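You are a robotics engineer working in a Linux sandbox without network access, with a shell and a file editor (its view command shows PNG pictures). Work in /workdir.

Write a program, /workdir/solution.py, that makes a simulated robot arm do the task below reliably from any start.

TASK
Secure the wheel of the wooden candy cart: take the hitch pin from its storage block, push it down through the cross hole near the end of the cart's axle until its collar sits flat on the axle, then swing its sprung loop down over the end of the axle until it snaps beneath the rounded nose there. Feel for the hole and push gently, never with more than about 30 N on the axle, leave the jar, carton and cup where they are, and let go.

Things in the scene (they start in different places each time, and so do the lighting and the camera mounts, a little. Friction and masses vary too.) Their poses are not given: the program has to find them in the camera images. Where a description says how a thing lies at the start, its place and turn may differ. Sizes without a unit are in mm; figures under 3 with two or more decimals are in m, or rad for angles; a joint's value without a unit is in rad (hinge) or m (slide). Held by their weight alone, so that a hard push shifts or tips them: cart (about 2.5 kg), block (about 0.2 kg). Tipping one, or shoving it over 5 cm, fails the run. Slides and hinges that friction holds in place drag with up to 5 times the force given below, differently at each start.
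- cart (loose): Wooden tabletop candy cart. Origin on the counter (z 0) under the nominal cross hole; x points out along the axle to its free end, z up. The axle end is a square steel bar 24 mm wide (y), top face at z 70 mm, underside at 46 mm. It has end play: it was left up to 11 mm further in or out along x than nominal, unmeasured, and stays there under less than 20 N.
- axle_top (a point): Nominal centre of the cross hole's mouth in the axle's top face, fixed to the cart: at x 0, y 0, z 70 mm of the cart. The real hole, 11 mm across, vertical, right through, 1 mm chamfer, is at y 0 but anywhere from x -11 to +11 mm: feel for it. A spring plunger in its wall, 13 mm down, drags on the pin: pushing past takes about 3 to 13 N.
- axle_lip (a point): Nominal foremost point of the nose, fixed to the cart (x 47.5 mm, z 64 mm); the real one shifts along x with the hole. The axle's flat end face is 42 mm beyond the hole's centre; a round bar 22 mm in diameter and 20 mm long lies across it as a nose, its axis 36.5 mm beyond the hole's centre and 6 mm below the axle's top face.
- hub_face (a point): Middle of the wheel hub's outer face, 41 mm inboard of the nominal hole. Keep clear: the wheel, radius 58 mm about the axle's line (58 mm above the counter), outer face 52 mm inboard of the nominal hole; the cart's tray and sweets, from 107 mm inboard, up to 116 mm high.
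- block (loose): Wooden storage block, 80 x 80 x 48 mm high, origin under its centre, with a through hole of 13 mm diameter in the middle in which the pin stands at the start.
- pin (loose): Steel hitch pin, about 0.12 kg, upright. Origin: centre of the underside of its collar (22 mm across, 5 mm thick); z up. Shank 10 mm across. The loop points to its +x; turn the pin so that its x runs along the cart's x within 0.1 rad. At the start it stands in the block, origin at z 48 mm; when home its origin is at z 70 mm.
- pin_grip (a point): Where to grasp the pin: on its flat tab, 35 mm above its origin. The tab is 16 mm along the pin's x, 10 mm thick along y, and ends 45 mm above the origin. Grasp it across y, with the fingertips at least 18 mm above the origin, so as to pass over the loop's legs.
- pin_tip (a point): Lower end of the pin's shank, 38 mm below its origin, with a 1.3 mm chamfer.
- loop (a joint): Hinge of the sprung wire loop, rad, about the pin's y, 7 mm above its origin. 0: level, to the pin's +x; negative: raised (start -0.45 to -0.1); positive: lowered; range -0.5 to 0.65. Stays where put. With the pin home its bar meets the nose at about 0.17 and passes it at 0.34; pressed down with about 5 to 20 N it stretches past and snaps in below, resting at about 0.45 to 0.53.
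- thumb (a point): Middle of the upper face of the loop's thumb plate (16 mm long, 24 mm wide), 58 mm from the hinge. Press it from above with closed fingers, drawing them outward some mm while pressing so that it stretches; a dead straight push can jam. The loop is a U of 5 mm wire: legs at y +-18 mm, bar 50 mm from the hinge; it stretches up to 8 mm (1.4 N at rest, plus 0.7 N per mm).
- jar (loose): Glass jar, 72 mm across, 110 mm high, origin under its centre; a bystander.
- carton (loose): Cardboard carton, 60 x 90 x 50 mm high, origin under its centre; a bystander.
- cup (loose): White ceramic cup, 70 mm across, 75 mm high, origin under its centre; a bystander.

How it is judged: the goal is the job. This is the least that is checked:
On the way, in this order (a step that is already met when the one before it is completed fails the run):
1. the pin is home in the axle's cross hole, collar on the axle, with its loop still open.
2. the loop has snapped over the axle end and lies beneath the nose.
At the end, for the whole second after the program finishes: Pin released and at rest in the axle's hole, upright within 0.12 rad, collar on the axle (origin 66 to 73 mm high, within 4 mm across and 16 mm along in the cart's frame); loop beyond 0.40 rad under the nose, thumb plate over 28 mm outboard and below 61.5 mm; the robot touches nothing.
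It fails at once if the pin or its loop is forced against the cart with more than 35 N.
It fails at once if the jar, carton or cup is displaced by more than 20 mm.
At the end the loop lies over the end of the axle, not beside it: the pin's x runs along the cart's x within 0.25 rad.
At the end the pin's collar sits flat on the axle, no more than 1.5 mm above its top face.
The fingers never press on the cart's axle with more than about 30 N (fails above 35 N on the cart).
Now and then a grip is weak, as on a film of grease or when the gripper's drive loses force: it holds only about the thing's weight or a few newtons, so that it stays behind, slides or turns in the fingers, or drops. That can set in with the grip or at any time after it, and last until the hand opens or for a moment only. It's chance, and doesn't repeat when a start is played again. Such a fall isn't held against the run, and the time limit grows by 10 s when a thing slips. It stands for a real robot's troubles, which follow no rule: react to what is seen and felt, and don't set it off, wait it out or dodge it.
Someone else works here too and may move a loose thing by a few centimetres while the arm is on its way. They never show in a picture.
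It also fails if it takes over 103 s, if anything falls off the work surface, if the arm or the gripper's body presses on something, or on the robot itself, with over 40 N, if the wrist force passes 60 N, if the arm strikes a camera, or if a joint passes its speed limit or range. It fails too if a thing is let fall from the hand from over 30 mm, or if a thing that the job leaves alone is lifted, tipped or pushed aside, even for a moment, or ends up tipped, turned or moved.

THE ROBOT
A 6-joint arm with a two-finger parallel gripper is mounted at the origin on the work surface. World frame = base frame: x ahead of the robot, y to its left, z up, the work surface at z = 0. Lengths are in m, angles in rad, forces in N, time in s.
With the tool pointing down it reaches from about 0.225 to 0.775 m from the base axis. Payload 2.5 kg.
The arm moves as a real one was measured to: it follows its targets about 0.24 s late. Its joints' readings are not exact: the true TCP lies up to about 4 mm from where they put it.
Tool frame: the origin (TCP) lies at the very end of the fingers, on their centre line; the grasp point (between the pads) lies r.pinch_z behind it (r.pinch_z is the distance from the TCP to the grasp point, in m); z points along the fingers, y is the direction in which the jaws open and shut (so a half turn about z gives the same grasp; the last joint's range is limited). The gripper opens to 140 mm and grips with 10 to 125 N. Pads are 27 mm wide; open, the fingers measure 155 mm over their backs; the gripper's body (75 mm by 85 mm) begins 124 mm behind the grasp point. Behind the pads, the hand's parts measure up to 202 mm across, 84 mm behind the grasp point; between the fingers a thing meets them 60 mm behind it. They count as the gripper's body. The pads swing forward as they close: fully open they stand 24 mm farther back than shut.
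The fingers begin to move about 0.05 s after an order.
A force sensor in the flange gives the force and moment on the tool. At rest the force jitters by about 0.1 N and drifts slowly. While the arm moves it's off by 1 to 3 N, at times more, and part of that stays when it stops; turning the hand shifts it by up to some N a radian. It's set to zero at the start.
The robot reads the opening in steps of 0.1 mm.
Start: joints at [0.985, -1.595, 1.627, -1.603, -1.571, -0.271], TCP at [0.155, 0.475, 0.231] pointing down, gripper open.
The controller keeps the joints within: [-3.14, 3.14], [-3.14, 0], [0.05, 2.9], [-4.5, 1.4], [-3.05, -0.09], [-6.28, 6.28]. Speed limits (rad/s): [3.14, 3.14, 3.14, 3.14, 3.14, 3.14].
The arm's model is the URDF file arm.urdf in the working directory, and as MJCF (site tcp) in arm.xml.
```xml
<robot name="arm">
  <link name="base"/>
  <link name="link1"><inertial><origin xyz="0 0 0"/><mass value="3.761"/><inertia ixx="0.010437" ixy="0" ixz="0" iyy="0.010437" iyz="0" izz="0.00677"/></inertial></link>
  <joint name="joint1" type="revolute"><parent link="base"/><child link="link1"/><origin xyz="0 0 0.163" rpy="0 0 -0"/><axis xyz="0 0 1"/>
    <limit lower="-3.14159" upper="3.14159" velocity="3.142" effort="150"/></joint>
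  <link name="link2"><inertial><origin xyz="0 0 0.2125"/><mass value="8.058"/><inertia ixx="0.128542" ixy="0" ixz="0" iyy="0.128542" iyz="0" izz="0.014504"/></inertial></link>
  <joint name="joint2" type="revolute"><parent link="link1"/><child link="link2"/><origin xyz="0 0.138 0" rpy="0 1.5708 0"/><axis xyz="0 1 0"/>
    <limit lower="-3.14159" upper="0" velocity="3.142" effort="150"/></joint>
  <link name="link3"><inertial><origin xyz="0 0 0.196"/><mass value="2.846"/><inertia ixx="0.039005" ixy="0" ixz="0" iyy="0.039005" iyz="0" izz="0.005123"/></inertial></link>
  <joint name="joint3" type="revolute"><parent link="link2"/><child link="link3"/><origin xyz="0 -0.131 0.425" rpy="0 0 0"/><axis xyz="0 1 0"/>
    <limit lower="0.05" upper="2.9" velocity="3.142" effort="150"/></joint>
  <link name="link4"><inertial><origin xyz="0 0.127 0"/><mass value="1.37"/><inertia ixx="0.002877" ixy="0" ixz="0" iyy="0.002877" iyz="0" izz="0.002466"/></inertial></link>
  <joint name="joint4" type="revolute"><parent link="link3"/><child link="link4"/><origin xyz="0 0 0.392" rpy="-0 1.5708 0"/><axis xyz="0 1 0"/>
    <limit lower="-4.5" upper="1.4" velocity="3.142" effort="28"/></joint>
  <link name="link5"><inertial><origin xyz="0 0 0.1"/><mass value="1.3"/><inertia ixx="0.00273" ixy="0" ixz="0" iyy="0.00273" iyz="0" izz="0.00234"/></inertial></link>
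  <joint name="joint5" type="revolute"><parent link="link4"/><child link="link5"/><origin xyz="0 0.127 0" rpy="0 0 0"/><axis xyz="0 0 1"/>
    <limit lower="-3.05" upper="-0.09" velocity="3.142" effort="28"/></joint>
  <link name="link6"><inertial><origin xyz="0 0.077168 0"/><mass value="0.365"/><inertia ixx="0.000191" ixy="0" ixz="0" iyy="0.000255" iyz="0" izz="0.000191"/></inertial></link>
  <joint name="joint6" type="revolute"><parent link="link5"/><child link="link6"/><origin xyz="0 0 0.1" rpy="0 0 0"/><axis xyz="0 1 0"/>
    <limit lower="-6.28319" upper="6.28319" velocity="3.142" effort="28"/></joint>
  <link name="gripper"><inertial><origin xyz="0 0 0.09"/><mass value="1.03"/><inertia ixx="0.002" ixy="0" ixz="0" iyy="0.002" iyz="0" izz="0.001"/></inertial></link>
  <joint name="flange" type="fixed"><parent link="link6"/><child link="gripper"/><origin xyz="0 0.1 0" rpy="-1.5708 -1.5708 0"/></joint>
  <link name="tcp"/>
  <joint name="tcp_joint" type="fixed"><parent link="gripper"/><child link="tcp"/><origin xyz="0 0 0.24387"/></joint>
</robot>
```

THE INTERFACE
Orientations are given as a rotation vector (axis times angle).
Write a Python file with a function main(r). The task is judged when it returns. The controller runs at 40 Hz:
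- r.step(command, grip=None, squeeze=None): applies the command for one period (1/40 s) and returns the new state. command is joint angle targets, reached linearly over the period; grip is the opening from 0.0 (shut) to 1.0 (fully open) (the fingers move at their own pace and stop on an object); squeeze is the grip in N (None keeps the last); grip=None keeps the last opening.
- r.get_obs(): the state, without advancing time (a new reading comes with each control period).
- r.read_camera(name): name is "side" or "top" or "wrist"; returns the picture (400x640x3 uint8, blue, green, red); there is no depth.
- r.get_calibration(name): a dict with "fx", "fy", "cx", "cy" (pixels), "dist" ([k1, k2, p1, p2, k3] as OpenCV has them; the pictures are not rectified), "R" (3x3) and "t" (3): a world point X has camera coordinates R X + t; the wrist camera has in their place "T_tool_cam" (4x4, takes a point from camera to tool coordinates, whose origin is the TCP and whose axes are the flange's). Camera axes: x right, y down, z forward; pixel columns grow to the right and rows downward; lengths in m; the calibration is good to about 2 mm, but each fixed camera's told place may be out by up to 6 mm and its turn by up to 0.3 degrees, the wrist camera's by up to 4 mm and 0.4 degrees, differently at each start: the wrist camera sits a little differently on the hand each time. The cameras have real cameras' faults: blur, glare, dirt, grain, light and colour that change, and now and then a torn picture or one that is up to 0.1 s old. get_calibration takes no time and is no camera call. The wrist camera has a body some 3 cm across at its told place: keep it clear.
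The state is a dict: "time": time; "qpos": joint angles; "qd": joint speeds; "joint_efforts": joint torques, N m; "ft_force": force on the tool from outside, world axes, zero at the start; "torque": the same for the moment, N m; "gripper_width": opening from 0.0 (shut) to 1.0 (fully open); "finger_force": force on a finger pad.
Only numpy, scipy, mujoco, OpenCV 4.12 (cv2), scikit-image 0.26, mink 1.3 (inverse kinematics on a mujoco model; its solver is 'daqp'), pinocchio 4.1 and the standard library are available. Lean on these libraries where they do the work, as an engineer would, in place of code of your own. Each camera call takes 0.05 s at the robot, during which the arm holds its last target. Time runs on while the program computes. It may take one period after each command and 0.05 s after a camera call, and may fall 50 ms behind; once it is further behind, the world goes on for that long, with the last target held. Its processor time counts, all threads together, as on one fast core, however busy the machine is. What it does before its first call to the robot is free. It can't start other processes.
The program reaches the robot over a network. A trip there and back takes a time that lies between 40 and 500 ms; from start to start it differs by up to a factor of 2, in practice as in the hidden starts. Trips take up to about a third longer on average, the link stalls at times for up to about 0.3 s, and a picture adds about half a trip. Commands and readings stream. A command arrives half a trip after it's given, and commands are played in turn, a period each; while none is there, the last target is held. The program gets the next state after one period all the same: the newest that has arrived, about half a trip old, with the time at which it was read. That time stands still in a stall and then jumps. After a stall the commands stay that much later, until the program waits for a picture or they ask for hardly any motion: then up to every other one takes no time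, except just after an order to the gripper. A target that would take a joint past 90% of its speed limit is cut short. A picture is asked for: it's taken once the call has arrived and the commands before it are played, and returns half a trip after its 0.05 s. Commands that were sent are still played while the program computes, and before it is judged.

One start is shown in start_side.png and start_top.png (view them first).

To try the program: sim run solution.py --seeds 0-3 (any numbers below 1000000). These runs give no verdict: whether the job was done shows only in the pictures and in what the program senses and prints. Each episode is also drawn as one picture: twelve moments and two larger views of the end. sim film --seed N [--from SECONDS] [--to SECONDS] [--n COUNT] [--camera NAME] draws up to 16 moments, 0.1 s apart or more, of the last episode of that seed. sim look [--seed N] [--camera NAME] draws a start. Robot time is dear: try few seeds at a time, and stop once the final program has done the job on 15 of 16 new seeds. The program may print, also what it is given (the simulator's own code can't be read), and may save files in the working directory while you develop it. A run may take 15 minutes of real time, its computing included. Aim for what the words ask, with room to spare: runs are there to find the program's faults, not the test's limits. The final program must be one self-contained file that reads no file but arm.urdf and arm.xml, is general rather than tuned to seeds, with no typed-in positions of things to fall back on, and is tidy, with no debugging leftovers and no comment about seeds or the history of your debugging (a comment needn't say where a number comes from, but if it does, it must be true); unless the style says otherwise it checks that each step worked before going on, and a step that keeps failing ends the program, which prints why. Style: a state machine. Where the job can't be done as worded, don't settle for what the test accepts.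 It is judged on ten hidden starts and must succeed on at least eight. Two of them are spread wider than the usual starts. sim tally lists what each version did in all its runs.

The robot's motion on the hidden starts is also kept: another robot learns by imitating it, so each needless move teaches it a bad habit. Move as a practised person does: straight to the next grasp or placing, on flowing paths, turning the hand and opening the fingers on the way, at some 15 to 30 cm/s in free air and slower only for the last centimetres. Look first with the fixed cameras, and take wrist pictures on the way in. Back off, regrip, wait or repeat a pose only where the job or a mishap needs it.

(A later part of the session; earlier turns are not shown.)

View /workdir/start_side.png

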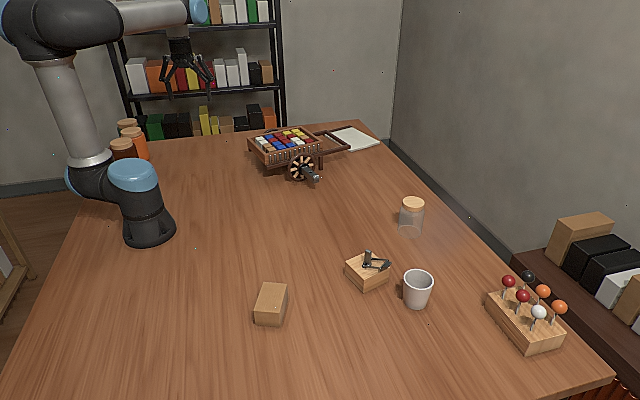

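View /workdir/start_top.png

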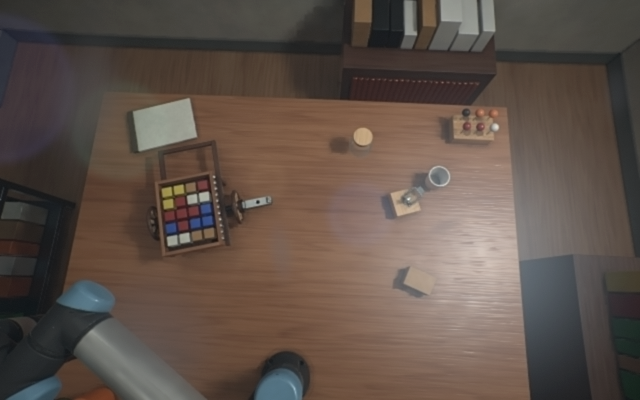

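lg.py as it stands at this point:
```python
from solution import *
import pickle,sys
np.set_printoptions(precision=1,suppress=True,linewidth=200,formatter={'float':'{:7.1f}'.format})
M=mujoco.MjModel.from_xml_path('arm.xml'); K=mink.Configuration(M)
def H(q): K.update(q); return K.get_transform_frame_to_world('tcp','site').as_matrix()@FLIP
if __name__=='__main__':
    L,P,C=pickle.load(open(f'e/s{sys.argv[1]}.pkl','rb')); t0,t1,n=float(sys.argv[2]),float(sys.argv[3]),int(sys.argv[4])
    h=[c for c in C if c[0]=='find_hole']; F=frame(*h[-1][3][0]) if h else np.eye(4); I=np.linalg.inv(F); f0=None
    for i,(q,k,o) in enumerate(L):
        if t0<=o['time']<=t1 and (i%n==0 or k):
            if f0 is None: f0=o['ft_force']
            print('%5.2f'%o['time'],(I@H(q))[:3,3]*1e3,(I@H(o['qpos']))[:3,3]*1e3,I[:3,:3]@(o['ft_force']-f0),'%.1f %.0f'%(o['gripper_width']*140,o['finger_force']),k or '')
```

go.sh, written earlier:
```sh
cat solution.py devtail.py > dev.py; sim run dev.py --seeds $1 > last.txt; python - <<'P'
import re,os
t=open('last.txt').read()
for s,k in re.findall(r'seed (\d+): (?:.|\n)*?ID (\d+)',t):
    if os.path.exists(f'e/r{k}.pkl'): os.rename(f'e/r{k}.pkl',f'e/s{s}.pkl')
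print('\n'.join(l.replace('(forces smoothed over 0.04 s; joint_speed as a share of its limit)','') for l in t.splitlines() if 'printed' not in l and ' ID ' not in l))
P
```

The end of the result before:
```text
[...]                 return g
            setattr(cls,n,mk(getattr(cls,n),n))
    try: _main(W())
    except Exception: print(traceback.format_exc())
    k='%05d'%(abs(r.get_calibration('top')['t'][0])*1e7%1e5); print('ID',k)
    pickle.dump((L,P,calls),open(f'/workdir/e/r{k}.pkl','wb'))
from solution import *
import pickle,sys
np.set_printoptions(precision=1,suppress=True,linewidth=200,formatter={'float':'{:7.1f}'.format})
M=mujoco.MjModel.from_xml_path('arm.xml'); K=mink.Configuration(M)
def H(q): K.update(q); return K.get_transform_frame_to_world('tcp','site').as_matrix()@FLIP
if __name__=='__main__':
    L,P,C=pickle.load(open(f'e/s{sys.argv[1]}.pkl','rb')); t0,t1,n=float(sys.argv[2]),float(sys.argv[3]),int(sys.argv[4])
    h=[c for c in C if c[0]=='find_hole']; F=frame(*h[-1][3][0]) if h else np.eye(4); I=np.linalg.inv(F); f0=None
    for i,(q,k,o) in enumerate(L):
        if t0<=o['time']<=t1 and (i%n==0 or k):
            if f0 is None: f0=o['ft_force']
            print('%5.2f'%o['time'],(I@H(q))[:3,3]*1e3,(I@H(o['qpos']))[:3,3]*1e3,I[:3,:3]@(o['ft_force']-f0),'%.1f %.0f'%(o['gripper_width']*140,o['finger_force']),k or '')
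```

```bash
cd /workdir && bash go.sh 202 && python lg.py 202 4.9 6.6 1 && python lg.py 202 10 15.5 4
```

```text
seed 202: ran (20.8 s, 0.24 s of it while the program computed)
  peaks : {'wrist_N': 18.97, 'joint_speed': 0.46}
      0.2 s  survey: cart match 0.64, pin match 0.54
      4.0 s  seen: 86% of the fingers
      4.0 s  seen: 74% of the pin, loop at -0.27
      5.3 s  fingers closed to 7.3 mm
      7.4 s  seen: 81% of the pin, 100% of the rim, 94% of the bar
      8.7 s  seen: 90% of the pin, 100% of the rim, 100% of the bar
     14.1 s  seated: drag 4 N, then 12 N at +0.2 mm
     17.8 s  pressed with up to 1 N
     19.5 s  seen: 87% of the loop, at 0.50 rad
    done: the pin is home and its loop is shut
seed 202 drawn, picture: /workdir/pics/film_67_202.png
1 run
 4.91 [  128.5   -34.3     2.0] [  128.8   -34.2     8.6] [    0.0     0.0     0.0] 49.0 0 
 4.93 [  128.5   -34.3     2.0] [  128.7   -34.3     7.5] [    0.3    -0.7    -0.2] 49.0 0 
 4.96 [  128.5   -34.3     2.0] [  128.7   -34.3     6.5] [    0.4    -0.6     0.1] 49.0 0 {'grip': 0.0}
 4.98 [  128.5   -34.3     2.0] [  128.7   -34.3     5.8] [    0.3    -0.7     0.2] 49.0 0 
 5.01 [  128.5   -34.3     2.0] [  128.6   -34.3     5.1] [    0.2    -0.6     0.1] 49.0 0 
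 5.03 [  128.5   -34.3     2.0] [  128.6   -34.3     4.5] [    0.4    -0.8     0.0] 49.0 0 
 5.06 [  128.5   -34.3     2.0] [  128.5   -34.3     4.1] [    0.3    -0.3    -0.1] 49.0 0 
 5.08 [  128.5   -34.3     2.0] [  128.5   -34.3     3.7] [    0.2    -0.4    -0.3] 49.0 0 
 5.11 [  128.5   -34.3     2.0] [  128.5   -34.3     3.4] [    0.4    -0.5    -0.1] 44.9 0 
 5.13 [  128.5   -34.3     2.0] [  128.5   -34.3     3.1] [    0.2    -0.7    -0.2] 39.0 0 
 5.14 [  128.5   -34.3     2.0] [  128.5   -34.3     3.0] [    0.1    -0.9    -0.1] 37.1 0 
 5.17 [  128.5   -34.3     2.0] [  128.5   -34.3     2.8] [    0.2    -0.7     0.2] 30.8 0 
 5.21 [  128.5   -34.3     2.0] [  128.5   -34.3     2.6] [    0.1    -0.7     0.2] 20.4 0 
 5.23 [  128.5   -34.3     2.0] [  128.5   -34.3     2.5] [    0.2    -0.8    -0.0] 14.1 0 
 5.26 [  128.5   -34.3     2.0] [  128.5   -34.3     2.4] [   -4.2    -0.7    16.2] 8.3 29 
 5.29 [  128.5   -34.3     2.0] [  128.6   -34.2     2.6] [   -1.8    -2.1     7.8] 7.3 51 
 5.30 [  128.5   -34.3     2.0] [  128.6   -34.2     2.6] [   -2.5    -2.0     8.0] 7.3 51 
 5.33 [  128.5   -34.3     2.1] [  128.6   -34.2     2.6] [   -2.6    -2.1     8.9] 7.3 51 
 5.36 [  128.5   -34.3     2.2] [  128.6   -34.2     2.6] [   -2.7    -2.2     9.6] 7.3 51 
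 5.38 [  128.5   -34.3     2.5] [  128.6   -34.1     2.5] [   -2.8    -2.4     9.9] 7.3 51 
 5.41 [  128.5   -34.3     3.1] [  128.6   -34.1     2.5] [   -2.8    -2.4    10.0] 7.3 51 
 5.42 [  128.5   -34.3     3.9] [  128.6   -34.1     2.5] [   -2.9    -2.6    10.1] 7.3 51 
 5.44 [  128.5   -34.3     5.1] [  128.6   -34.1     2.5] [   -3.0    -2.6    10.2] 7.3 51 
 5.47 [  128.5   -34.3     6.7] [  128.6   -34.1     2.5] [   -3.0    -2.6    10.4] 7.3 51 
 5.51 [  128.5   -34.3     8.7] [  128.6   -34.1     2.5] [   -3.0    -2.5    10.4] 7.3 51 
 5.53 [  128.5   -34.3    11.1] [  128.6   -34.1     2.5] [   -3.0    -2.6     9.8] 7.3 51 
 5.55 [  128.5   -34.3    13.9] [  128.6   -34.1     2.6] [   -2.8    -2.4     9.0] 7.3 51 
 5.58 [  128.5   -34.3    17.1] [  128.6   -34.2     2.6] [   -2.4    -1.8     6.8] 7.3 50 
 5.62 [  128.5   -34.3    20.5] [  128.5   -34.2     2.7] [   -0.4    -0.6    -0.2] 7.3 50 
 5.63 [  128.5   -34.3    24.2] [  128.4   -34.3     2.8] [   -0.1    -0.5    -1.2] 7.3 50 
 5.66 [  128.5   -34.3    28.1] [  128.4   -34.3     3.0] [   -0.0    -0.7    -1.2] 7.3 50 
 5.68 [  128.5   -34.3    32.0] [  128.3   -34.4     3.5] [   -0.6    -0.8    -1.4] 7.3 50 
 5.72 [  128.5   -34.3    36.0] [  128.3   -34.4     4.5] [   -0.1    -0.3    -2.0] 7.3 50 
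 5.74 [  128.5   -34.3    40.0] [  128.3   -34.4     5.6] [    0.2    -0.6    -1.9] 7.3 50 
 5.75 [  128.4   -34.3    44.0] [  128.3   -34.4     6.0] [    0.2    -0.5    -1.7] 7.3 50 
 5.77 [  128.4   -34.3    48.1] [  128.3   -34.4     6.9] [   -0.4    -0.5    -1.2] 7.3 50 
 5.81 [  128.2   -34.3    52.2] [  128.3   -34.4     9.8] [   -0.1     0.0    -1.3] 7.3 50 
 5.83 [  128.0   -34.4    56.5] [  128.3   -34.4    11.9] [    0.0    -0.3    -1.2] 7.3 50 
 5.86 [  127.5   -34.4    60.9] [  128.4   -34.4    14.2] [   -0.2    -0.0    -1.2] 7.3 50 
 5.88 [  126.9   -34.5    65.6] [  128.4   -34.4    15.9] [   -0.3    -0.2    -1.4] 7.3 50 
 5.91 [  126.1   -34.6    70.5] [  128.4   -34.3    19.7] [   -0.4    -0.5    -1.2] 7.3 50 
 5.93 [  124.9   -34.8    75.6] [  128.5   -34.3    22.7] [    0.2    -0.8    -1.5] 7.3 50 
 5.97 [  123.5   -35.0    80.8] [  128.5   -34.2    27.0] [    0.1    -0.1    -1.4] 7.3 50 
 5.99 [  121.8   -35.2    86.2] [  128.6   -34.2    30.4] [    0.2    -0.8    -2.4] 7.3 50 
 6.00 [  119.7   -35.5    91.5] [  128.6   -34.2    31.5] [    0.7    -0.6    -2.4] 7.3 50 
 6.03 [  117.2   -35.8    96.7] [  128.5   -34.2    35.1] [    0.7    -0.4    -1.8] 7.3 50 
 6.05 [  114.4   -36.2   101.5] [  128.5   -34.2    38.8] [    0.9    -0.2    -2.4] 7.3 50 
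 6.08 [  111.2   -36.7   105.9] [  128.3   -34.2    42.7] [    0.4    -0.6    -2.7] 7.3 50 
 6.11 [  107.7   -37.2   109.6] [  128.0   -34.2    48.0] [   -0.2    -1.4    -1.7] 7.3 50 
 6.12 [  103.8   -37.7   112.8] [  127.8   -34.2    50.8] [    0.2    -1.2    -2.1] 7.3 50 
 6.16 [   99.7   -38.3   115.3] [  127.1   -34.3    56.6] [    0.2    -0.5    -1.4] 7.3 50 
 6.17 [   95.2   -38.9   117.1] [  126.6   -34.3    59.6] [    0.9     0.1    -1.7] 7.3 50 
 6.20 [   90.6   -39.5   118.4] [  125.8   -34.4    64.2] [    0.8    -0.3    -1.7] 7.3 50 
 6.24 [   85.7   -40.2   119.2] [  124.0   -34.6    72.0] [    0.0    -0.2    -1.6] 7.3 50 
 6.27 [   80.7   -40.9   119.7] [  122.5   -34.8    76.8] [    0.1    -0.6    -1.9] 7.3 50 
 6.28 [   75.6   -41.6   119.9] [  122.0   -34.8    78.3] [    0.3    -0.3    -1.5] 7.3 50 
 6.31 [   70.5   -42.3   120.0] [  119.5   -35.1    84.5] [    1.2     0.5    -2.4] 7.3 50 
 6.33 [   65.3   -43.0   120.0] [  117.3   -35.4    88.9] [    1.9     0.9    -1.4] 7.3 50 
 6.36 [   60.1   -43.7   120.0] [  114.7   -35.7    93.1] [    1.3     0.6    -1.0] 7.3 50 
 6.38 [   54.9   -44.4   120.0] [  111.9   -36.1    96.9] [    1.9     1.0    -0.8] 7.3 50 
 6.41 [   49.7   -45.1   120.0] [  108.8   -36.5   100.4] [    2.2     0.1    -1.3] 7.3 50 
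 6.42 [   44.5   -45.8   120.0] [  106.5   -36.8   102.5] [    1.1     0.4    -1.8] 7.3 50 
 6.46 [   39.4   -46.5   120.0] [  101.6   -37.4   106.3] [    1.5    -0.4    -1.6] 7.3 50 
 6.48 [   34.5   -47.2   120.0] [   97.7   -38.0   108.6] [    1.2    -0.4    -0.5] 7.3 50 
 6.51 [   29.8   -47.9   120.0] [   93.6   -38.5   110.6] [    1.1    -0.7    -0.8] 7.3 50 
 6.53 [   25.4   -48.5   120.0] [   89.2   -39.1   112.3] [    0.8    -0.3    -1.3] 7.3 50 
 6.55 [   21.4   -49.0   120.0] [   86.2   -39.5   113.3] [    0.1    -0.5    -1.8] 7.3 50 
 6.58 [   17.9   -49.5   120.0] [   80.1   -40.3   114.9] [    1.5    -1.3    -0.8] 7.3 50 
 6.60 [   14.9   -49.9   120.0] [   77.0   -40.8   115.6] [    2.0    -1.8    -1.3] 7.3 50 
10.09 [    1.2    -0.4    61.9] [    1.1    -0.5    63.4] [    0.0     0.0     0.0] 7.3 50 
10.09 [    1.2    -0.4    61.6] [    1.1    -0.5    63.4] [    0.0     0.0     0.0] 7.3 50 
10.29 [    1.2    -0.4    61.4] [    1.1    -0.5    62.5] [   -0.1    -0.3    -0.1] 7.3 50 
10.39 [    1.2    -0.4    60.7] [    1.1    -0.5    62.2] [   -0.2    -0.2    -0.0] 7.3 50 
10.50 [    1.2    -0.4    60.3] [    1.1    -0.5    61.9] [   -0.3    -0.3     0.0] 7.3 50 
10.58 [    1.2    -0.4    60.0] [    1.1    -0.5    61.6] [    0.0    -0.1     0.2] 7.3 50 
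10.70 [    1.2    -0.4    59.6] [    1.1    -0.5    61.1] [   -0.2    -0.2     0.1] 7.3 50 
10.78 [    1.2    -0.4    59.2] [    1.1    -0.5    60.7] [   -0.0    -0.0     0.1] 7.3 50 
10.89 [    1.2    -0.4    58.7] [    1.1    -0.5    60.3] [   -0.2    -0.1     0.1] 7.3 50 
10.98 [    1.2    -0.4    58.3] [    1.1    -0.5    59.9] [   -0.0    -0.2    -0.0] 7.3 50 
11.08 [    1.2    -0.4    57.9] [    1.1    -0.5    59.5] [   -0.1    -0.2     0.1] 7.3 50 
11.19 [    1.2    -0.4    56.8] [    1.1    -0.5    59.1] [   -0.1    -0.2     0.0] 7.3 50 
11.28 [    1.2    -0.4    54.4] [    1.1    -0.5    58.7] [   -0.2    -0.3    -0.0] 7.3 50 
11.38 [    1.2    -0.4    51.6] [    1.1    -0.5    58.3] [   -0.1    -0.3     0.1] 7.3 50 
11.49 [    1.2    -0.4    48.8] [    1.1    -0.5    57.5] [   -0.3    -0.3     0.0] 7.3 50 
11.60 [    1.2    -0.4    46.0] [    1.1    -0.5    55.8] [    0.3    -0.4     0.4] 7.3 50 
11.69 [    1.2    -0.4    43.2] [    1.1    -0.5    53.8] [    0.8     0.1     0.6] 7.3 50 
11.80 [    1.2    -0.4    40.4] [    1.2    -0.4    51.1] [    0.2    -0.1     1.6] 7.3 50 
11.89 [    1.2    -0.4    37.6] [    1.3    -0.4    48.9] [    0.5    -0.8     3.3] 7.3 50 
11.98 [    1.2    -0.4    34.8] [    1.3    -0.3    46.4] [    0.1    -0.2     3.2] 7.3 50 
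12.08 [    1.2    -0.4    32.0] [    1.3    -0.3    43.6] [    0.5    -0.4     2.5] 7.3 50 
12.19 [    1.2    -0.4    29.5] [    1.3    -0.3    40.6] [    0.1     0.1     3.0] 7.3 50 
12.29 [    1.2    -0.4    28.7] [    1.3    -0.3    37.8] [    0.1    -0.6     3.3] 7.3 50 
12.38 [    1.2    -0.4    28.6] [    1.3    -0.3    35.2] [    0.0    -0.5     3.1] 7.3 50 
12.49 [    1.2    -0.4    28.5] [    1.3    -0.3    32.4] [    0.5    -0.2     2.9] 7.3 50 
12.59 [    1.2    -0.4    28.5] [    1.3    -0.3    30.6] [    0.5     0.5     2.5] 7.3 50 
12.68 [    1.2    -0.4    28.3] [    1.3    -0.3    29.6] [    0.5     0.5     3.0] 7.3 50 
12.79 [    1.2    -0.4    27.7] [    1.3    -0.3    29.1] [    0.4     0.3     2.3] 7.3 50 
12.89 [    1.2    -0.4    27.2] [    1.3    -0.3    28.8] [    0.3     0.1     2.4] 7.3 50 
12.99 [    1.2    -0.4    26.9] [    1.3    -0.3    28.4] [    0.3     0.2     2.9] 7.3 50 
13.10 [    1.2    -0.4    26.5] [    1.3    -0.3    27.9] [    0.2     0.0     2.5] 7.3 50 
13.19 [    1.2    -0.4    26.1] [    1.3    -0.3    27.6] [    0.3     0.1     2.7] 7.3 50 
13.30 [    1.2    -0.4    25.7] [    1.3    -0.3    27.1] [    0.2    -0.1     2.4] 7.3 50 
13.39 [    1.2    -0.4    25.3] [    1.3    -0.3    26.8] [    0.3    -0.0     2.8] 7.3 50 
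13.50 [    1.2    -0.4    24.9] [    1.3    -0.3    26.3] [    0.2     0.1     2.7] 7.3 50 
13.59 [    1.2    -0.4    24.5] [    1.3    -0.3    26.0] [    0.2     0.3     2.4] 7.3 50 
13.69 [    1.2    -0.4    24.1] [    1.3    -0.3    25.6] [    0.2     0.0     3.0] 7.3 50 
13.79 [    1.2    -0.4    23.7] [    1.3    -0.3    25.2] [    0.1     0.1     2.3] 7.3 50 
13.89 [    1.2    -0.4    23.3] [    1.3    -0.3    24.8] [    0.4    -0.0     3.0] 7.3 50 
13.99 [    1.2    -0.4    22.9] [    1.3    -0.3    24.4] [    0.4    -0.1     3.3] 7.3 50 
14.08 [    1.2    -0.4    22.6] [    1.4    -0.3    24.2] [   -1.4    -2.3    10.9] 7.3 51 
14.14 [    1.2    -0.4    22.6] [    1.4    -0.2    24.2] [   -2.1    -3.7    14.4] 7.3 51 {'grip': 0.1}
14.20 [    1.2    -0.4    23.1] [    1.4    -0.2    24.1] [   -2.9    -4.9    18.1] 7.3 51 
14.29 [    1.2    -0.4    24.2] [    1.3    -0.2    23.6] [    0.1    -0.4     0.7] 13.2 0 
14.32 [    1.2    -0.4    24.2] [    1.2    -0.3    23.3] [    0.2    -0.3     0.8] 13.9 0 {'grip': None}
14.34 [    1.2    -0.4    24.3] [    1.2    -0.4    23.1] [   -0.1    -0.2     1.0] 14.0 0 {'grip': None}
14.37 [    1.3    -0.4    24.5] [    1.2    -0.4    23.1] [   -0.0    -0.1     0.8] 14.0 0 {'grip': None}
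14.39 [    1.6    -0.4    24.9] [    1.1    -0.5    23.1] [   -0.2    -0.2     0.7] 14.0 0 {'grip': None}
14.42 [    2.0    -0.4    25.7] [    1.1    -0.5    23.1] [   -0.1    -0.2     1.0] 14.0 0 {'grip': None}
14.44 [    2.6    -0.4    26.8] [    1.1    -0.5    23.2] [    0.1    -0.2     1.0] 14.0 0 {'grip': None}
14.47 [    3.5    -0.4    28.3] [    1.1    -0.5    23.4] [   -0.0    -0.2     1.2] 14.0 0 {'grip': None}
14.49 [    4.7    -0.4    29.9] [    1.2    -0.4    23.5] [   -0.1    -0.0     1.3] 14.0 0 {'grip': None}
14.52 [    6.2    -0.4    31.8] [    1.2    -0.5    23.6] [    0.2     0.1     0.9] 14.0 0 {'grip': None}
14.54 [    8.1    -0.4    33.6] [    1.2    -0.5    23.7] [    0.3     0.0     0.9] 14.0 0 {'grip': None}
14.57 [   10.4    -0.4    35.3] [    1.3    -0.5    24.0] [   -0.1     0.1     0.7] 14.0 0 {'grip': None}
14.59 [   12.9    -0.4    36.7] [    1.4    -0.5    24.2] [   -0.2     0.0     0.2] 14.0 0 {'grip': None}
14.62 [   15.8    -0.4    37.7] [    1.5    -0.5    24.5] [   -0.0    -0.3     0.3] 14.0 0 {'grip': None}
14.62 [   18.8    -0.4    38.4] [    1.5    -0.5    24.5] [   -0.0    -0.3     0.3] 14.0 0 {'grip': None}
14.68 [   22.1    -0.4    38.9] [    2.3    -0.5    25.9] [   -0.0    -0.7    -0.1] 14.0 0 {'grip': None}
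14.69 [   25.4    -0.4    39.1] [    2.6    -0.5    26.4] [   -0.1    -0.5    -0.4] 14.0 0 {'grip': None}
14.72 [   28.9    -0.4    39.2] [    3.3    -0.5    27.4] [   -0.1    -0.9    -0.7] 14.0 0 {'grip': None}
14.74 [   32.4    -0.4    39.2] [    4.3    -0.5    28.4] [    0.0    -0.8     0.4] 14.0 0 {'grip': None}
14.77 [   35.9    -0.4    39.2] [    5.3    -0.4    29.5] [   -0.3    -0.6     0.8] 14.0 0 {'grip': None}
14.78 [   39.4    -0.4    39.2] [    6.1    -0.4    30.3] [   -0.6    -0.6     0.4] 14.0 0 {'grip': None}
14.82 [   42.9    -0.4    39.2] [    8.0    -0.4    31.7] [   -0.1    -0.5     0.3] 14.0 0 {'grip': None}
14.84 [   46.4    -0.4    39.2] [    9.6    -0.3    32.7] [   -0.7    -0.2     0.6] 14.0 0 {'grip': None}
14.86 [   49.7    -0.4    39.1] [   10.8    -0.3    33.4] [   -0.8    -0.1     0.7] 14.0 0 {'grip': None}
14.88 [   52.9    -0.4    39.0] [   12.9    -0.3    34.3] [   -0.8     0.5     0.8] 14.0 0 {'grip': None}
14.92 [   55.9    -0.4    38.7] [   15.9    -0.2    35.3] [   -0.5     0.4     1.3] 14.0 0 {'grip': None}
14.94 [   58.4    -0.4    38.3] [   18.3    -0.2    36.0] [   -0.4    -0.5     1.2] 14.0 0 {'grip': None}
14.97 [   60.6    -0.4    37.7] [   21.0    -0.2    36.6] [    0.3     0.5     1.6] 14.0 0 {'grip': None}
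14.99 [   62.2    -0.4    37.0] [   23.8    -0.2    37.0] [    0.0     0.5     1.3] 14.0 0 {'grip': 0.0}
15.02 [   63.5    -0.4    36.0] [   26.6    -0.1    37.4] [    0.1     0.2     1.2] 14.0 0 {'grip': None}
15.03 [   64.3    -0.4    34.8] [   27.6    -0.1    37.5] [    0.4    -0.1     1.7] 14.0 0 {'grip': None}
15.06 [   64.7    -0.4    33.5] [   31.7    -0.1    37.9] [   -0.7    -0.2     0.9] 14.0 0 {'grip': None}
15.08 [   65.0    -0.4    32.1] [   34.8    -0.1    38.2] [   -0.1    -0.3     0.7] 14.0 0 {'grip': None}
15.11 [   65.1    -0.4    30.7] [   37.9    -0.1    38.3] [   -0.2     0.1     1.2] 14.0 0 {'grip': None}
15.13 [   65.1    -0.4    29.2] [   40.9    -0.1    38.4] [    0.2    -0.3     1.3] 13.1 0 {'grip': None}
15.16 [   65.1    -0.4    27.7] [   43.8    -0.1    38.3] [    0.2     0.3     1.0] 8.0 0 {'grip': None}
15.19 [   65.1    -0.4    26.2] [   47.5    -0.1    38.1] [    0.6    -0.5     0.7] 1.2 0 {'grip': None}
15.22 [   65.1    -0.4    24.7] [   50.0    -0.1    37.8] [    0.0    -0.5     1.9] 0.2 0 {'grip': None}
15.24 [   65.1    -0.4    23.2] [   52.3    -0.1    37.4] [    0.3     0.2     1.9] 0.0 0 {'grip': None}
15.27 [   65.1    -0.4    21.7] [   54.3    -0.1    36.9] [   -0.0    -0.2     1.8] 0.0 0 {'grip': None}
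15.29 [   65.1    -0.4    20.2] [   56.1    -0.1    36.2] [   -0.1    -0.0     1.5] 0.0 0 {'grip': None}
15.32 [   65.1    -0.4    18.7] [   58.1    -0.2    35.1] [    0.1     0.0     1.4] 0.0 0 {'grip': None}
15.35 [   65.1    -0.4    17.2] [   59.3    -0.2    34.1] [    0.5    -0.0     1.5] 0.0 0 {'grip': None}
15.38 [   65.1    -0.4    15.7] [   60.4    -0.2    33.1] [   -0.1    -0.3     1.3] 0.0 0 {'grip': None}
15.39 [   65.1    -0.4    14.2] [   61.0    -0.2    32.4] [    0.1    -0.4     1.4] 0.0 0 {'grip': None}
15.41 [   65.1    -0.4    12.8] [   61.5    -0.2    31.6] [    0.3     0.1     1.5] 0.0 0 {'grip': None}
15.43 [   65.1    -0.4    11.5] [   62.1    -0.3    30.4] [    0.3    -0.0     1.3] 0.0 0 {'grip': None}
15.46 [   65.1    -0.4    10.3] [   62.7    -0.3    29.1] [    0.5     0.2     1.1] 0.0 0 {'grip': None}
15.49 [   65.1    -0.4     9.3] [   63.2    -0.3    27.4] [    1.0    -0.1     1.2] 0.0 0 {'grip': None}
```

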